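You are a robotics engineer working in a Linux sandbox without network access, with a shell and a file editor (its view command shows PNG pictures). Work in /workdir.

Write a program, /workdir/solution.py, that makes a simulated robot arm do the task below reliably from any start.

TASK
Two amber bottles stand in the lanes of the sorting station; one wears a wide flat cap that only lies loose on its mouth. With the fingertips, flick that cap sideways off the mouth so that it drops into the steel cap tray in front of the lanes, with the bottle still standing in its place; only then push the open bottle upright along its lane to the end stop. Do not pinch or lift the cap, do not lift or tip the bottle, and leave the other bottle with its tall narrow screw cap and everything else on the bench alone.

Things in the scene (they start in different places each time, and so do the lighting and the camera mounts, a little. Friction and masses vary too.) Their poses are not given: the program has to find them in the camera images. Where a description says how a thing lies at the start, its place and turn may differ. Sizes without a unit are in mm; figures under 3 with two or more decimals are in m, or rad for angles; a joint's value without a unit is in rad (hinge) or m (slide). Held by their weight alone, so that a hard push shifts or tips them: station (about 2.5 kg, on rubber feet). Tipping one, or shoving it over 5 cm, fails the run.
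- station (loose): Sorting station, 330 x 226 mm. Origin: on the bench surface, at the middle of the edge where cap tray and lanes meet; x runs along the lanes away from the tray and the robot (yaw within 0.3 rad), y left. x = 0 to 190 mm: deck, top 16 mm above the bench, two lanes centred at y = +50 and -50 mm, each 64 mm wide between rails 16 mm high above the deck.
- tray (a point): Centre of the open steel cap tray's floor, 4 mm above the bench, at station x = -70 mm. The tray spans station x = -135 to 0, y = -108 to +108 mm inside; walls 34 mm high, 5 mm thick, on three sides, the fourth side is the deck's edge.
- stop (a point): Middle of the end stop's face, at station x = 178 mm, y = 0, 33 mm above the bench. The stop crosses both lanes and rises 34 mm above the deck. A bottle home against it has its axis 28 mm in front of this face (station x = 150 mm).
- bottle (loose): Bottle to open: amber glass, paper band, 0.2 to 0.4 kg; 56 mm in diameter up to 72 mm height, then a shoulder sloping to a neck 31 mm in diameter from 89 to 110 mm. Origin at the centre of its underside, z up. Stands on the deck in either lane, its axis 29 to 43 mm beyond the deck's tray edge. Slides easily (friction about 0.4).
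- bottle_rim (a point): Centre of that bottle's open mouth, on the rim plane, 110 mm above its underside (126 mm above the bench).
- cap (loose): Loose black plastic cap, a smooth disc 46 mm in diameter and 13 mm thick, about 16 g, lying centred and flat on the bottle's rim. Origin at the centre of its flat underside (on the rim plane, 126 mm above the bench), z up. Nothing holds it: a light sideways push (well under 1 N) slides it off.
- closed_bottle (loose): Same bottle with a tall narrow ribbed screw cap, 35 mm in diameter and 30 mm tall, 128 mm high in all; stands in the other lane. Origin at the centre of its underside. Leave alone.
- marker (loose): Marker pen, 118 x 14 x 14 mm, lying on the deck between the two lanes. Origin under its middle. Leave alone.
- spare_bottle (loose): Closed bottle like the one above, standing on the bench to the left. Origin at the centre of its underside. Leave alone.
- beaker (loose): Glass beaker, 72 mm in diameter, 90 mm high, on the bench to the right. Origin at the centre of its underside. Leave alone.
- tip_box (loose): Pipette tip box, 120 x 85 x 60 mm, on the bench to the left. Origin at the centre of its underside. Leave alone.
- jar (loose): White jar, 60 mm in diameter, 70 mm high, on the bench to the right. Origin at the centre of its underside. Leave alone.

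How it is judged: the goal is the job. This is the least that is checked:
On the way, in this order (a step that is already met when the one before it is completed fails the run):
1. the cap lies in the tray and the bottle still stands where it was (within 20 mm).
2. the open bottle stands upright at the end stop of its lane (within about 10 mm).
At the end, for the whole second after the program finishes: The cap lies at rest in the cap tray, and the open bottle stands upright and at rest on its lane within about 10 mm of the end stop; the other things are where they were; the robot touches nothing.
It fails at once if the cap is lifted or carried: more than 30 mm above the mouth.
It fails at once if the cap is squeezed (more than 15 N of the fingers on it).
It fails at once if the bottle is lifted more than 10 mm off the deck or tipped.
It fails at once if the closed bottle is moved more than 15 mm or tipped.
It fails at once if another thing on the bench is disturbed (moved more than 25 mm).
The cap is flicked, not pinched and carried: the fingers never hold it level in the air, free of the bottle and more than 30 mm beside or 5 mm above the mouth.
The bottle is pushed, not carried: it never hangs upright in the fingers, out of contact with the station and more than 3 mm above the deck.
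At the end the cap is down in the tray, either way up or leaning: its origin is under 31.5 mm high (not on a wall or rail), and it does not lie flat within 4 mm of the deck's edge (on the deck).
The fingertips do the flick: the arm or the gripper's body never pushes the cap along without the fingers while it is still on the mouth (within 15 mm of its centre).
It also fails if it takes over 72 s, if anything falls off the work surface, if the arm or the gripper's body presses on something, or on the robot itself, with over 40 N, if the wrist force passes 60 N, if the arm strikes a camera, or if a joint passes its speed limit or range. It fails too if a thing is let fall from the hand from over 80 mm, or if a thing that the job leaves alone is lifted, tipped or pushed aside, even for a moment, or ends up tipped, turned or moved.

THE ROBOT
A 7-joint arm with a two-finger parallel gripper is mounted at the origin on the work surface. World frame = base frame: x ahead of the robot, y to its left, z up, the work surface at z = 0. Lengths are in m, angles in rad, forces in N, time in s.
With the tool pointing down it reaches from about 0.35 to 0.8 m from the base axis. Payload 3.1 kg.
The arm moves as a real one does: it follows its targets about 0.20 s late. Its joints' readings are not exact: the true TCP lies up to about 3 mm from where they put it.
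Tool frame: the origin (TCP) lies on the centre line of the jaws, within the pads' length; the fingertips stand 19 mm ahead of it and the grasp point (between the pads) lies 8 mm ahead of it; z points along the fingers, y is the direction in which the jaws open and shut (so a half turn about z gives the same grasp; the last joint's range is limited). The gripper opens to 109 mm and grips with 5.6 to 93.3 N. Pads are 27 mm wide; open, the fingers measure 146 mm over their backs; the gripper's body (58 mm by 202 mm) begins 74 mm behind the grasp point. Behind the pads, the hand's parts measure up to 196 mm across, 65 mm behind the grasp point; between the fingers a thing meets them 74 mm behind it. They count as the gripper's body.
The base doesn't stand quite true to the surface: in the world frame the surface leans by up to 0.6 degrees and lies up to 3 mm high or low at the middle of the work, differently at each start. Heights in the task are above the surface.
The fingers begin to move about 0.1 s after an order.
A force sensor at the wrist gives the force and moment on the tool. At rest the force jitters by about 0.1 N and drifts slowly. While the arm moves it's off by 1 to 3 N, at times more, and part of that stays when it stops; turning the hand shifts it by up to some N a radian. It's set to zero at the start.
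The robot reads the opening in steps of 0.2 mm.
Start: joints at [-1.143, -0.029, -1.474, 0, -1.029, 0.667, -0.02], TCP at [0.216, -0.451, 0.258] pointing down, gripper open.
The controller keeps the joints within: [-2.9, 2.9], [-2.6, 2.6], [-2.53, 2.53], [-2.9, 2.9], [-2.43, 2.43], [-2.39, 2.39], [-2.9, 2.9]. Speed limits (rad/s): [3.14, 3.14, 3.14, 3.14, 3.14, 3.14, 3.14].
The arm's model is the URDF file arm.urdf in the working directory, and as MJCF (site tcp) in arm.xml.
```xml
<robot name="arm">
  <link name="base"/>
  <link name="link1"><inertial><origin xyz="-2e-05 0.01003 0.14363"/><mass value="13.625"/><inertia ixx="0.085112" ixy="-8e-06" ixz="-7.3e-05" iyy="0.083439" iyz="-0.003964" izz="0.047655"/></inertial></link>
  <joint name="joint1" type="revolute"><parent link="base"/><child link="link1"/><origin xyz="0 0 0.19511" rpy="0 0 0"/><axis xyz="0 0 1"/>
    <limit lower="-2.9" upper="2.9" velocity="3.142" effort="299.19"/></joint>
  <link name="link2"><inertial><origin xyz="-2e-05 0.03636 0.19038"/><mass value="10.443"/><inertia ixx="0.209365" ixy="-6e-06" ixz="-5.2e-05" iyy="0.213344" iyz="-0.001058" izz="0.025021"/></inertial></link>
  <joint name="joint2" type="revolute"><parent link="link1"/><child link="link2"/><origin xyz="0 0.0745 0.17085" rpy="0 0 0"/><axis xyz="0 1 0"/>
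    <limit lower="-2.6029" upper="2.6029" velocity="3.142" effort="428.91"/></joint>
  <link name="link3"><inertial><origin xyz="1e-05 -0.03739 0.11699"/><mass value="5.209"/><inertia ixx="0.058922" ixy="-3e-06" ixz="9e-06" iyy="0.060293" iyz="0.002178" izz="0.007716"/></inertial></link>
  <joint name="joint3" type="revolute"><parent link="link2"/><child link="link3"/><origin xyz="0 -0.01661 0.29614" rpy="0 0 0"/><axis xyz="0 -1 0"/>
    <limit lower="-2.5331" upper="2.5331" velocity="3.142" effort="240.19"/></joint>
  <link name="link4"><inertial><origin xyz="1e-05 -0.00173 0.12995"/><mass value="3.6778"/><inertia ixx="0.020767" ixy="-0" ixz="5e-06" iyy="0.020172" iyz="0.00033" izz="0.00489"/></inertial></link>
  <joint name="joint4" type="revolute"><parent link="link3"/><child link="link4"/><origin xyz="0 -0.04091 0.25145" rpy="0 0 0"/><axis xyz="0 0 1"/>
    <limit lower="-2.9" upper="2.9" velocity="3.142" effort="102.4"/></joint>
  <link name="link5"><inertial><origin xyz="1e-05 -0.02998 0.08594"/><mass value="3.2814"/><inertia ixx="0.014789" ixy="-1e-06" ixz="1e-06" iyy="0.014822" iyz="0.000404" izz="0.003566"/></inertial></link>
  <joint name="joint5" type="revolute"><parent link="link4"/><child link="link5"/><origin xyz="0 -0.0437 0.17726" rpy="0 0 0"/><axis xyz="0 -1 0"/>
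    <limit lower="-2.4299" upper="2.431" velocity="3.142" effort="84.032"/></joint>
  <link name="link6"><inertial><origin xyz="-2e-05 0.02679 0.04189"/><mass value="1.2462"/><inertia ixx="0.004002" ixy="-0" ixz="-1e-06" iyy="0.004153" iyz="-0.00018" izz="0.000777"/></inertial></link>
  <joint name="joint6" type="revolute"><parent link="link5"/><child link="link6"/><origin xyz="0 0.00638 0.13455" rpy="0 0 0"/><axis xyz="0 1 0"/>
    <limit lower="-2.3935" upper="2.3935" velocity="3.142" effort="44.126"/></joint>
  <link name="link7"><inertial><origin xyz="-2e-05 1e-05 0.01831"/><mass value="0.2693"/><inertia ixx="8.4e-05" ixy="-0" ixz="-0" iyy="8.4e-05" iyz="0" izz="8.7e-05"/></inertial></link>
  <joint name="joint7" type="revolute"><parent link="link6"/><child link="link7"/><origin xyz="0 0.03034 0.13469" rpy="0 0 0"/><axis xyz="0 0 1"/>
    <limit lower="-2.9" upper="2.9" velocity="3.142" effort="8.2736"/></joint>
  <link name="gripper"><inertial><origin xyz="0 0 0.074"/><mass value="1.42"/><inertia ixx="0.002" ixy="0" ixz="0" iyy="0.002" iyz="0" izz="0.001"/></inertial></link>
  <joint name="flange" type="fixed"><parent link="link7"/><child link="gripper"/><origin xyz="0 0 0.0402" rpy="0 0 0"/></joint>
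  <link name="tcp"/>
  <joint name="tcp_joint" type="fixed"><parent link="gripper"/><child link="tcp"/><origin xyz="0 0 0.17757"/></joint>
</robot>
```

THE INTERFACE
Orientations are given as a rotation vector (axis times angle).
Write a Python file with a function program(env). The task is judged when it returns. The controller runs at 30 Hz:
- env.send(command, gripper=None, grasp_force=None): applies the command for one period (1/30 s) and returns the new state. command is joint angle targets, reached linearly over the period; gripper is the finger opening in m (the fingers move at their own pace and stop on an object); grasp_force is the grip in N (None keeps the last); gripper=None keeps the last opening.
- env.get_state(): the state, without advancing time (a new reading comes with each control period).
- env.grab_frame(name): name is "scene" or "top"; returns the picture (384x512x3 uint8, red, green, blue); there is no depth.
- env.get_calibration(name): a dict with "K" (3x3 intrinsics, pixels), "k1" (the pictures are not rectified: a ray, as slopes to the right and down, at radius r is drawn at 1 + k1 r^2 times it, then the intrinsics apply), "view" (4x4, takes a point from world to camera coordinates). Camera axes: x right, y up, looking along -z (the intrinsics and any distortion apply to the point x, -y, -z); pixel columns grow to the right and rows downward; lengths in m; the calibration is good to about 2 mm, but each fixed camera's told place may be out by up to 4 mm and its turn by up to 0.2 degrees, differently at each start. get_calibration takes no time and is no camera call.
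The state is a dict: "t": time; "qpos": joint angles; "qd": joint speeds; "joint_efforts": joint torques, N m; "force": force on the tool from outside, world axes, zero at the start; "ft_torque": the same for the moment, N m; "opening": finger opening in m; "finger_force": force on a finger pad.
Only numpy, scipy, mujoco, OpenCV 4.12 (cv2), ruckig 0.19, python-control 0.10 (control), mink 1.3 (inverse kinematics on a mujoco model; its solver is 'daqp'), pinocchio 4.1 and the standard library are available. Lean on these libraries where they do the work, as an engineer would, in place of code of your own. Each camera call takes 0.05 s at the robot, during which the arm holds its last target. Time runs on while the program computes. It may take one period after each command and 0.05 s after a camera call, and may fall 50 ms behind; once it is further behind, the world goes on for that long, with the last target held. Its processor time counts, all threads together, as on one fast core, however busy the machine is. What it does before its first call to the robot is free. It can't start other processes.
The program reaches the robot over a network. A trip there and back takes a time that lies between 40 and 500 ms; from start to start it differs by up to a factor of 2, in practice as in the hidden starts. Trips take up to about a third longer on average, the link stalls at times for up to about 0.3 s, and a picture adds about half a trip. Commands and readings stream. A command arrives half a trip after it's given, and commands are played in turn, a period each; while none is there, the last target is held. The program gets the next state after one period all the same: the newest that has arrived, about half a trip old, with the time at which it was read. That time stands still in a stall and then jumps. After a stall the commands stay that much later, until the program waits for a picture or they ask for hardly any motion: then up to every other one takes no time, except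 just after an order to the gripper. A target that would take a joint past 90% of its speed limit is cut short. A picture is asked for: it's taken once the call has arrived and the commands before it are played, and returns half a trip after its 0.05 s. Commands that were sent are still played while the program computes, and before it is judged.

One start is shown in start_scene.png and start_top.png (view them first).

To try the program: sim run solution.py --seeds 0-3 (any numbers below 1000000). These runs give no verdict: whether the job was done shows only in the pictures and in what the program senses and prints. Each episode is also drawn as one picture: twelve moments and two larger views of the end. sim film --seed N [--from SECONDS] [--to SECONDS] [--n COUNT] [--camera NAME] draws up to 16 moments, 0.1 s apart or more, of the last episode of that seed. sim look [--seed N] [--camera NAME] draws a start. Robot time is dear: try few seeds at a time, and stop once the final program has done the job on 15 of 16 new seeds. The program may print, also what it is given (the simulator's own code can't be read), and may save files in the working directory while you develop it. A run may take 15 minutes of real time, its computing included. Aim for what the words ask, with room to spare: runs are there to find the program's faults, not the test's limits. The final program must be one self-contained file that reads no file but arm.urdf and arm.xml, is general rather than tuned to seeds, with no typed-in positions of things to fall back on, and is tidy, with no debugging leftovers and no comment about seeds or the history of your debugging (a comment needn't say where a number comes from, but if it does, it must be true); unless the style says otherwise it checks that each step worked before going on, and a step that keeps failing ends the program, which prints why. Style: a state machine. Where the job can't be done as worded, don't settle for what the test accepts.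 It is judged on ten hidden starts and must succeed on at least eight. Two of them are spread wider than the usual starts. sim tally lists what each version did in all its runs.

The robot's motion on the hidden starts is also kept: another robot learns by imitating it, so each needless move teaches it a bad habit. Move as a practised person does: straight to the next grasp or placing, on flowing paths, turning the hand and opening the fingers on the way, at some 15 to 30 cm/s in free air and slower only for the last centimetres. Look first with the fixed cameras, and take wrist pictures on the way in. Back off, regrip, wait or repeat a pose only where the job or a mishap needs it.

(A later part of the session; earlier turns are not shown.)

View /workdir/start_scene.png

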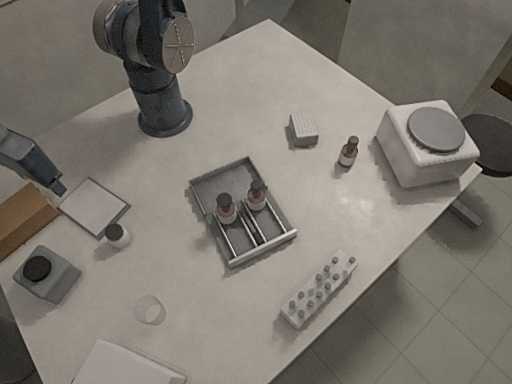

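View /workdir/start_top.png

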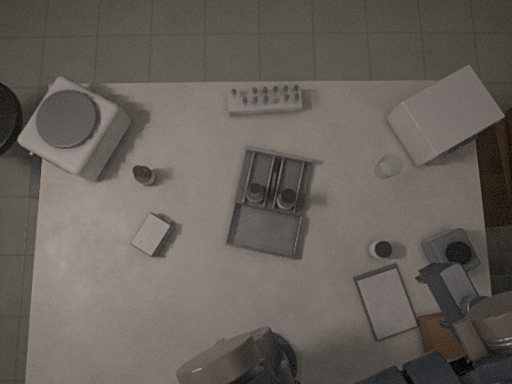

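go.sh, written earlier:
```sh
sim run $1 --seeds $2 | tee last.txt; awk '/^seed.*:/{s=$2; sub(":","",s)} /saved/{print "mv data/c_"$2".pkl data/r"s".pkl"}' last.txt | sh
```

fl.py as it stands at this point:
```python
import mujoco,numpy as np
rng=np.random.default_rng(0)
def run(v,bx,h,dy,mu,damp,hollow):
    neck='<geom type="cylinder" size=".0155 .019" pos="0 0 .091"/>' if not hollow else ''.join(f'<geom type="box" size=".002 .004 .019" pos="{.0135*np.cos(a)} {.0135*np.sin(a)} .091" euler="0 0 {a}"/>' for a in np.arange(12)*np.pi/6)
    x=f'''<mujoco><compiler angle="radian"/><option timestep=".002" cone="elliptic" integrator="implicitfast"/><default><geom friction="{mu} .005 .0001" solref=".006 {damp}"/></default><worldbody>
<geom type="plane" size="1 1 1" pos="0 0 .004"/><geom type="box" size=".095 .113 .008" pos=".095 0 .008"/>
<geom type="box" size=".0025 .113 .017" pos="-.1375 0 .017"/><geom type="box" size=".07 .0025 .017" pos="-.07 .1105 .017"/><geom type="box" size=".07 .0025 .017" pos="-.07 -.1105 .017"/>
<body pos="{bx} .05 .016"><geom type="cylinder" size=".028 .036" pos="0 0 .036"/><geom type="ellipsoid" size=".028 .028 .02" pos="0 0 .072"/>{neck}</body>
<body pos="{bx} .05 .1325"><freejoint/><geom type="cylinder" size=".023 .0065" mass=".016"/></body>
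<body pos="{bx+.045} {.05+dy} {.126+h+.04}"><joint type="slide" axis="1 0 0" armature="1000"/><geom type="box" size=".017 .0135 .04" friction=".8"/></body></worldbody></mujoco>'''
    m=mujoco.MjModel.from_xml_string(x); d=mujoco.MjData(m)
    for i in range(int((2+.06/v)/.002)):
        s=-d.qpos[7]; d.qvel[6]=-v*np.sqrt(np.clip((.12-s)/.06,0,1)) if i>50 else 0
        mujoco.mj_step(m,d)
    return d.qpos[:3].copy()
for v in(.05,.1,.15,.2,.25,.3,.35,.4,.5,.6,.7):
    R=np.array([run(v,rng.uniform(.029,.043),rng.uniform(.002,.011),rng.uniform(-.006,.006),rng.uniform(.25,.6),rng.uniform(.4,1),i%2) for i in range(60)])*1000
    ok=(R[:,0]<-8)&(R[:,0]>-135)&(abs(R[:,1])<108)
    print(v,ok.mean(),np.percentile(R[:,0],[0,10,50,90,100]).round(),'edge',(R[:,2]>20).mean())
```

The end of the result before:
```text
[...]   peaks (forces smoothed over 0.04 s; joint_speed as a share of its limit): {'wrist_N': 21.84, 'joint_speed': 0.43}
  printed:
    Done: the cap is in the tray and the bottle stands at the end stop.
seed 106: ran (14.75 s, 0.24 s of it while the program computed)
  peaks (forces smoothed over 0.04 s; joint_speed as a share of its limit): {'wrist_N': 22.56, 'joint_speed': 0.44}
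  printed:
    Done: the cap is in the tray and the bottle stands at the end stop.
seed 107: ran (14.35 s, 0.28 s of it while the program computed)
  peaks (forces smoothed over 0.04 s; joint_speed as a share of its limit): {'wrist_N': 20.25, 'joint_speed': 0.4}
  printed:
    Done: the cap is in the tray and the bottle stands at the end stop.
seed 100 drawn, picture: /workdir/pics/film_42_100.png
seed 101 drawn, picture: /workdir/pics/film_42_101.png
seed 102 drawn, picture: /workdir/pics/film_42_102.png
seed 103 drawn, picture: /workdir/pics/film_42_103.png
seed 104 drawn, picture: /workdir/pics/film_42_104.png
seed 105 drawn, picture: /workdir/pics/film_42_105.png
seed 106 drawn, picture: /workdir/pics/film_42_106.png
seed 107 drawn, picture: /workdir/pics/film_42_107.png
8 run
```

```bash
cd /workdir; sim run solution.py --seeds 108-115 | tee f2.txt | grep -v -e drawn -e printed; for s in $(seq 100 115); do sim film --seed $s --from 7.2 --to 7.3 --n 1 | sed 's/picture: //'; done > parts.txt; python3 - <<'E'
import cv2,re,numpy as np
P=[l.strip() for l in open('/workdir/parts.txt')]; print(P[:2],cv2.imread(P[0]).shape)
F=re.findall(r'/workdir/pics/\S+png',open('/workdir/f1.txt').read()+open('/workdir/f2.txt').read())
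o=[]
for f in F:
    im=cv2.imread(f)[675:,600:][130:330,190:410]; im=cv2.convertScaleAbs(cv2.resize(im,None,fx=2,fy=2,interpolation=cv2.INTER_CUBIC),alpha=1.3); cv2.putText(im,f[-7:-4],(5,25),0,.8,(0,255,255),2); o.append(im)
cv2.imwrite('/workdir/a.png',np.vstack([np.hstack(o[i:i+4]) for i in range(0,16,4)]))
E
```

View /workdir/a.png

```text
seed 108: ran (14.12 s, 0.24 s of it while the program computed)
  peaks (forces smoothed over 0.04 s; joint_speed as a share of its limit): {'wrist_N': 14.16, 'joint_speed': 0.45}
    Done: the cap is in the tray and the bottle stands at the end stop.
seed 109: ran (13.89 s, 0.27 s of it while the program computed)
  peaks (forces smoothed over 0.04 s; joint_speed as a share of its limit): {'wrist_N': 22.03, 'joint_speed': 0.43}
    Done: the cap is in the tray and the bottle stands at the end stop.
seed 110: ran (13.87 s, 0.28 s of it while the program computed)
  peaks (forces smoothed over 0.04 s; joint_speed as a share of its limit): {'wrist_N': 14.48, 'joint_speed': 0.42}
    Done: the cap is in the tray and the bottle stands at the end stop.
seed 111: ran (13.83 s, 0.24 s of it while the program computed)
  peaks (forces smoothed over 0.04 s; joint_speed as a share of its limit): {'wrist_N': 19.61, 'joint_speed': 0.4}
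    Done: the cap is in the tray and the bottle stands at the end stop.
seed 112: ran (13.49 s, 0.26 s of it while the program computed)
  peaks (forces smoothed over 0.04 s; joint_speed as a share of its limit): {'wrist_N': 18.32, 'joint_speed': 0.39}
    Done: the cap is in the tray and the bottle stands at the end stop.
seed 113: ran (13.63 s, 0.26 s of it while the program computed)
  peaks (forces smoothed over 0.04 s; joint_speed as a share of its limit): {'wrist_N': 22.95, 'joint_speed': 0.39}
    Done: the cap is in the tray and the bottle stands at the end stop.
seed 114: ran (14.44 s, 0.22 s of it while the program computed)
  peaks (forces smoothed over 0.04 s; joint_speed as a share of its limit): {'wrist_N': 19.95, 'joint_speed': 0.41}
    Done: the cap is in the tray and the bottle stands at the end stop.
seed 115: ran (12.02 s, 0.22 s of it while the program computed)
  peaks (forces smoothed over 0.04 s; joint_speed as a share of its limit): {'wrist_N': 16.73, 'joint_speed': 0.4}
    Done: the cap is in the tray and the bottle stands at the end stop.
8 run
['/workdir/pics/part_1_100.png', '/workdir/pics/part_2_101.png'] (450, 1200, 3)
```

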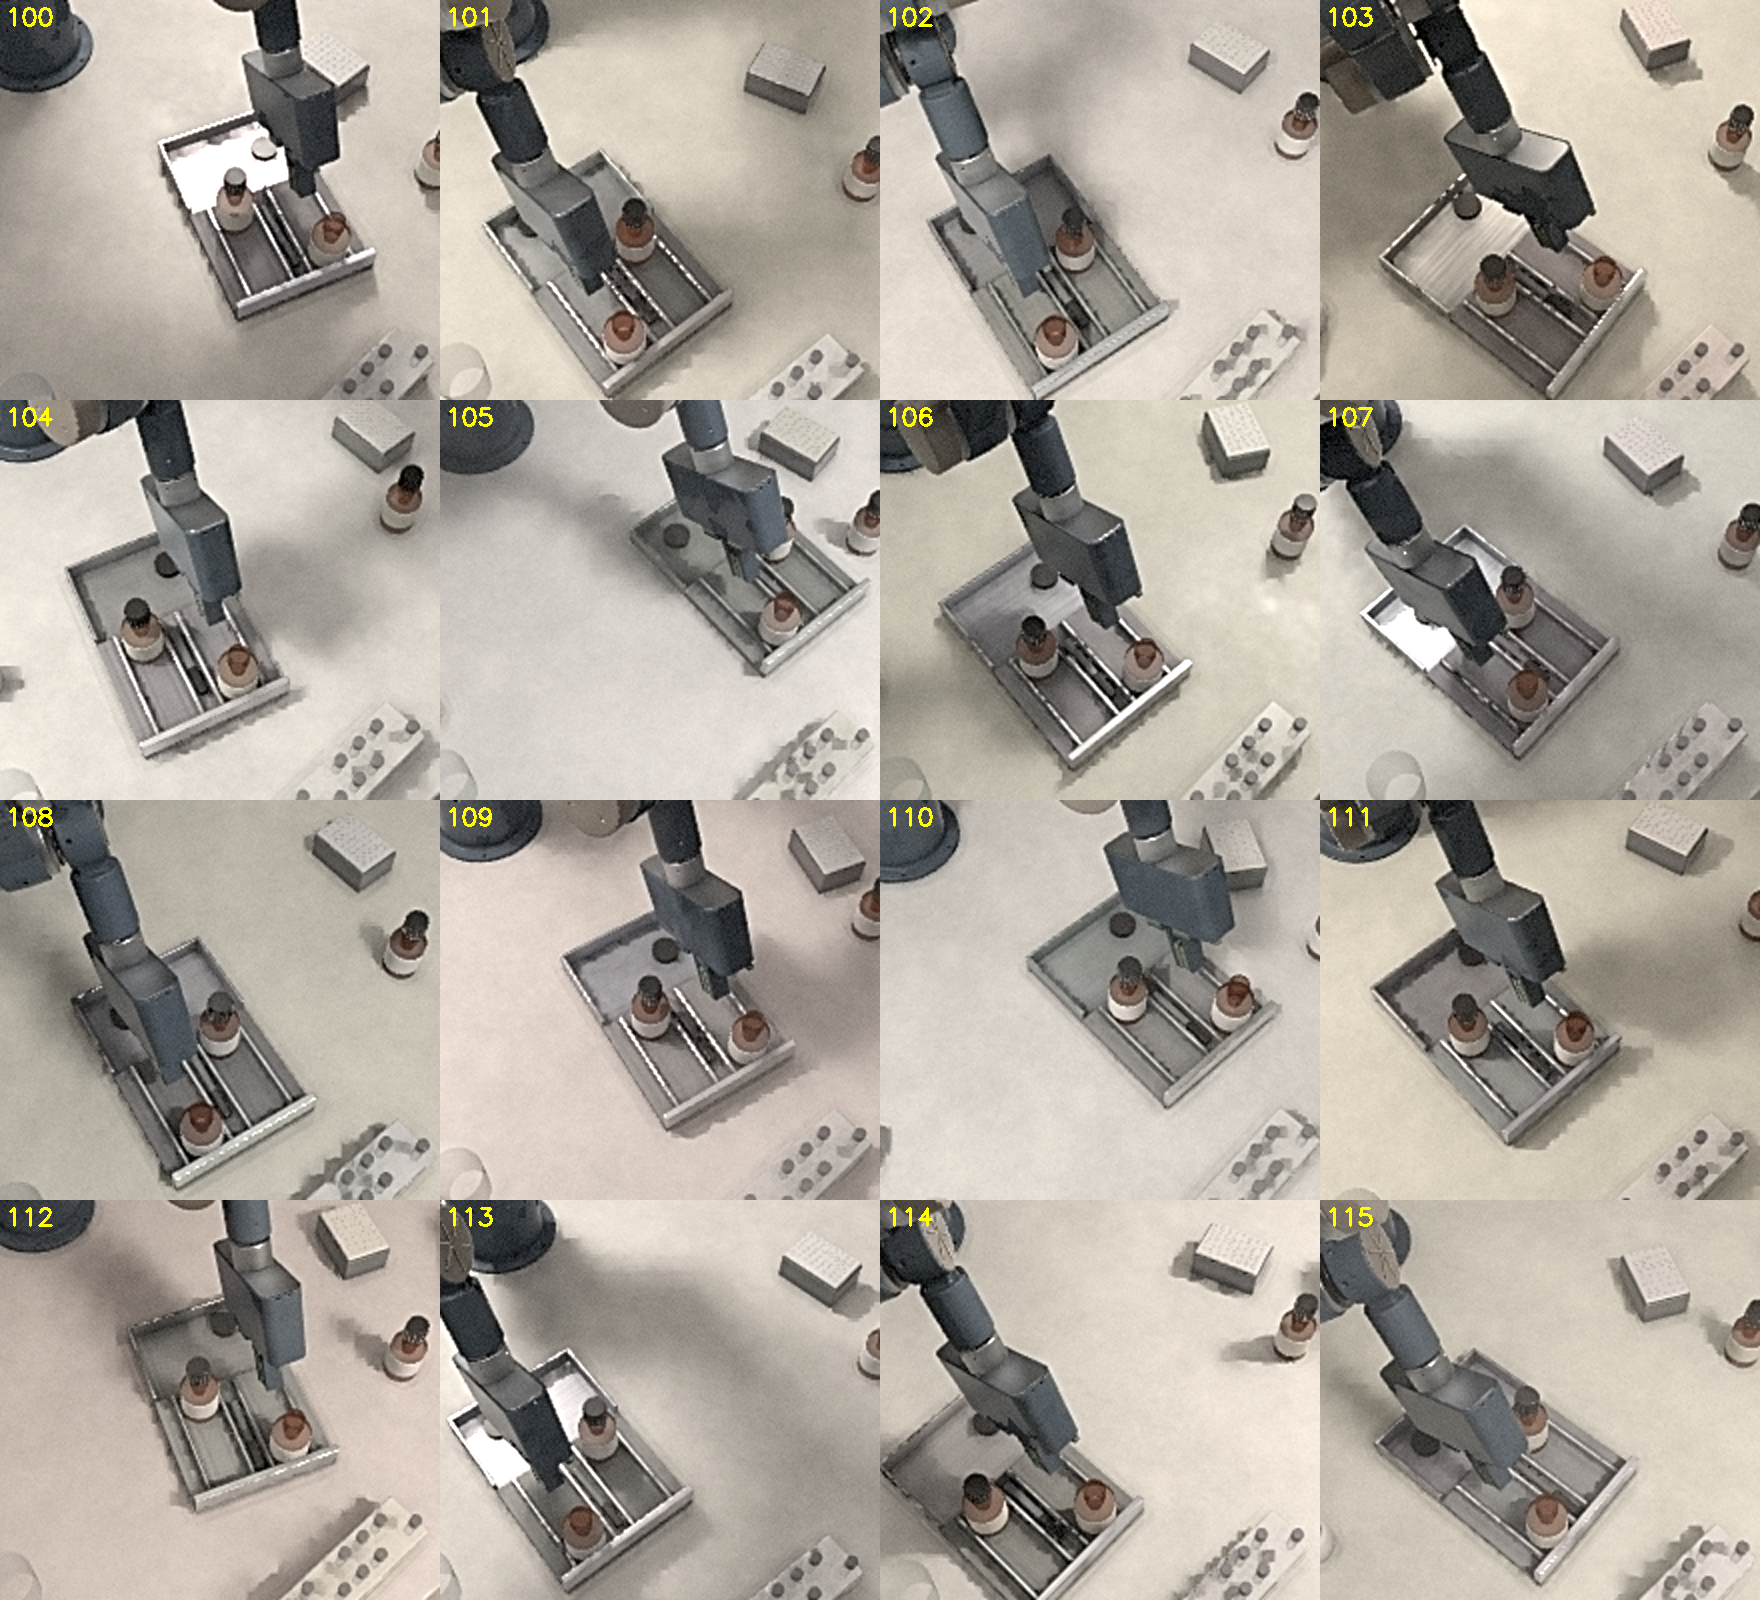

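```bash
cd /workdir; python3 - <<'E'
import cv2,numpy as np
o=[]
for f in [l.strip() for l in open('/workdir/parts.txt')]:
    im=cv2.imread(f)[130:330,190:410]; im=cv2.convertScaleAbs(cv2.resize(im,None,fx=2,fy=2,interpolation=cv2.INTER_CUBIC),alpha=1.3); cv2.putText(im,f[-7:-4],(5,25),0,.8,(0,255,255),2); o.append(im)
cv2.imwrite('/workdir/a.png',np.vstack([np.hstack(o[i:i+4]) for i in range(0,16,4)]))
E
sim tally; mkdir -p dev; mv cap.py v.py v1.py t1.py kin.py p0.py perc.py tp.py fl.py mot.py wrap.py go.sh off.py lg.py ims.py pro.py ev.py force.py dev.py *.txt b.png data dev/; ls
```

View /workdir/a.png

```text
version 1, cap.py: 4 runs, on seeds 0-3; peak wrist force 1 N, highest fall 0 mm, largest shift of a thing to be left alone 0 mm
version 2, t1.py: 1 runs, on seeds 1; peak wrist force 1 N, highest fall 0 mm, largest shift of a thing to be left alone 0 mm
version 3, cap.py: 16 runs, on seeds 4-19; peak wrist force 1 N, highest fall 0 mm, largest shift of a thing to be left alone 0 mm
version 4, dev.py: 2 runs, on seeds 1-2; peak wrist force 35 N, highest fall 76 mm, largest shift of a thing to be left alone 1 mm
version 5, dev.py: 4 runs, on seeds 2-5; peak wrist force 27 N, highest fall 64 mm, largest shift of a thing to be left alone 0 mm
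version 6, dev.py: 1 runs, on seeds 15; peak wrist force 20 N, highest fall 65 mm, largest shift of a thing to be left alone 0 mm
version 7, dev.py: 6 runs, on seeds 20-25; peak wrist force 24 N, highest fall 63 mm, largest shift of a thing to be left alone 1 mm
version 8, solution.py as it stands: 16 runs, on seeds 100-115; peak wrist force 24 N, highest fall 70 mm, largest shift of a thing to be left alone 1 mm
a.png
arm.urdf
arm.xml
dev
pics
solution.py
start_scene.png
start_top.png
```

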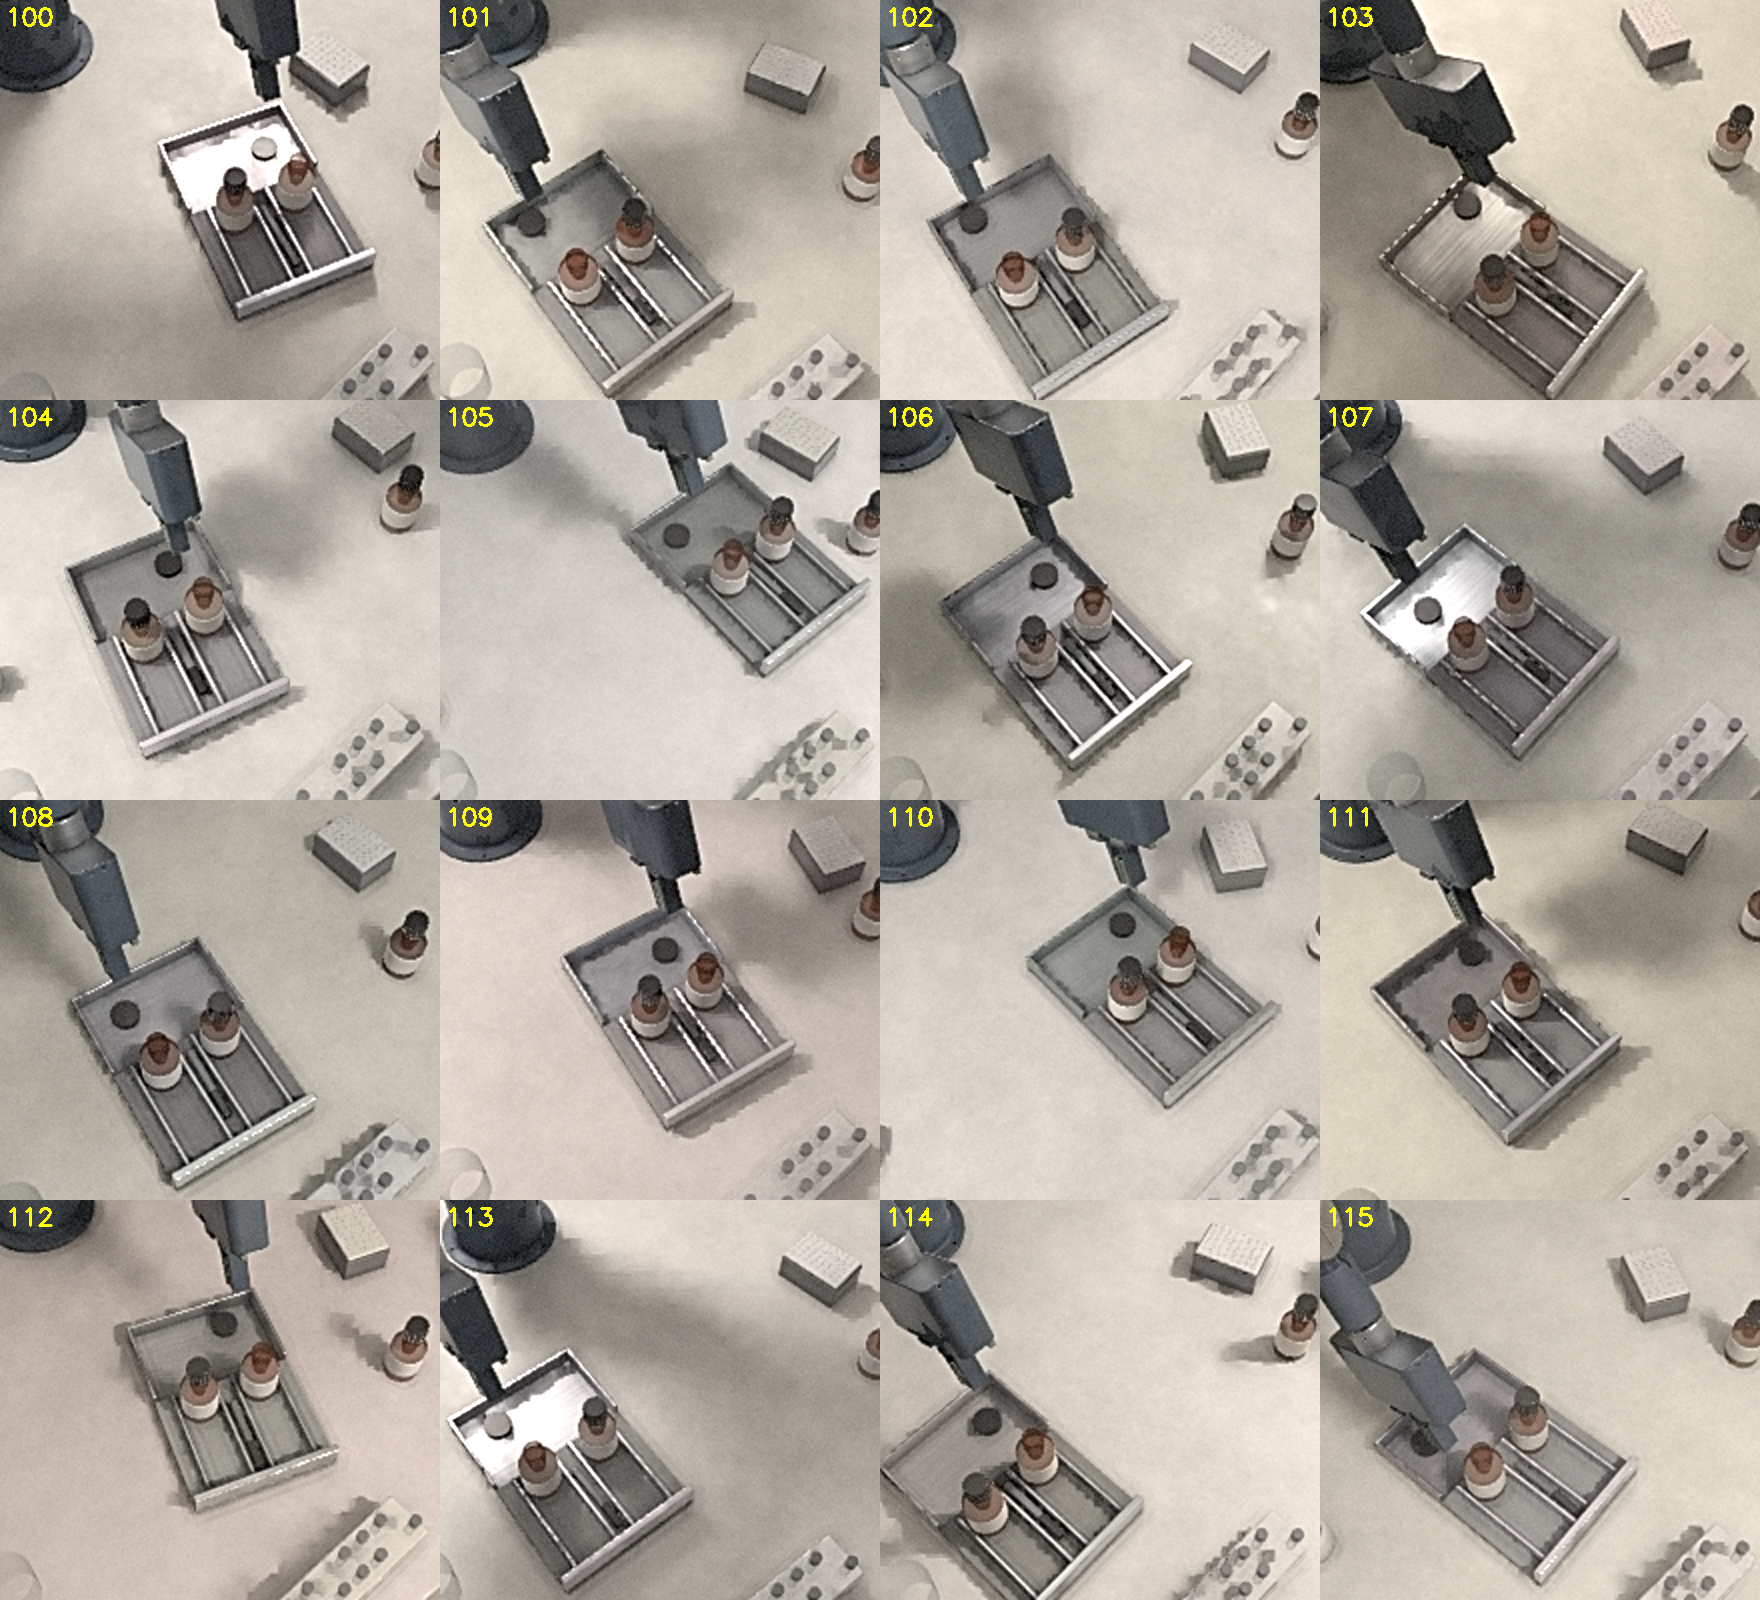

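```bash
cd /workdir/dev; python3 - <<'E'
s=open('fl.py').read()
s=s.replace('<geom type="ellipsoid" size=".028 .028 .02" pos="0 0 .072"/>','<geom type="mesh" mesh="c"/>').replace('<worldbody>','<asset><mesh name="c" vertex="{CONE}"/></asset><worldbody>',1)
s=s.replace("def run","CONE=' '.join(f'{r*np.cos(a)} {r*np.sin(a)} {z}' for r,z in((.028,.072),(.0155,.089)) for a in np.arange(24)*np.pi/12)\ndef run")
s=s.replace("    for i in range(int((2+","    cg=m.ngeom-2;L=[]\n    for i in range(int((1+").replace("        mujoco.mj_step(m,d)\n","""        mujoco.mj_step(m,d)
        G=d.contact.geom; G=G[(G==cg).any(1)]; L.append((d.xipos[2,2],len(G)>0,(G==cg+1).any(),d.qvel[2],d.xpos[2,2]))
""").replace("    return d.qpos[:3].copy()","""    L=np.array(L);c=np.flatnonzero(L[:,1]);free=(L[c[:-1],0]-L[c[1:],0]); f=np.flatnonzero(L[:,2])[-1]; k=np.argmax((c[:-1]>=f)&(free>.005))
    return free.max(),free[k],L[:,3].min()**2/19.62,L[f,0]-L[-1,0]""")
s=s[:s.index("for v in(")]+'''for v in(.08,.12,.15,.17,.19,.22,.28,.35):
    R=np.array([run(v,rng.uniform(.029,.043),rng.uniform(.002,.011),rng.uniform(-.006,.006),rng.uniform(.25,.6),rng.uniform(.6,1),i%2) for i in range(40)])*1000
    print(v,*[f"{n} {np.percentile(R[:,i],[0,50,90,100]).round()}" for i,n in enumerate(('longest','first','v2/2g','total'))])
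'''
open('fl2.py','w').write(s)
E
python3 fl2.py
```

```text
0.08 longest [45. 62. 83. 95.] first [ 5. 31. 70. 95.] v2/2g [73. 90. 96. 98.] total [102. 119. 121. 122.]
0.12 longest [ 47.  84.  96. 102.] first [  7.  83.  96. 102.] v2/2g [ 77.  91.  98. 102.] total [101. 120. 121. 122.]
0.15 longest [ 45.  91. 101. 103.] first [  5.  81. 101. 103.] v2/2g [ 81.  97. 103. 104.] total [117. 120. 122. 122.]
0.17 longest [ 63.  97. 102. 104.] first [  5.  92. 102. 104.] v2/2g [ 90. 101. 103. 107.] total [102. 120. 122. 122.]
0.19 longest [ 81. 101. 103. 105.] first [  5. 101. 103. 105.] v2/2g [ 83. 102. 104. 105.] total [103. 121. 122. 122.]
0.22 longest [ 68. 101. 104. 105.] first [  6. 101. 104. 105.] v2/2g [ 92. 103. 104. 104.] total [103. 120. 122. 123.]
0.28 longest [ 96. 102. 106. 110.] first [  5. 102. 106. 110.] v2/2g [ 98. 103. 106. 108.] total [105. 121. 122. 122.]
0.35 longest [ 98. 105. 113. 119.] first [  6. 105. 113. 119.] v2/2g [102. 104. 113. 118.] total [104. 122. 123. 123.]
```

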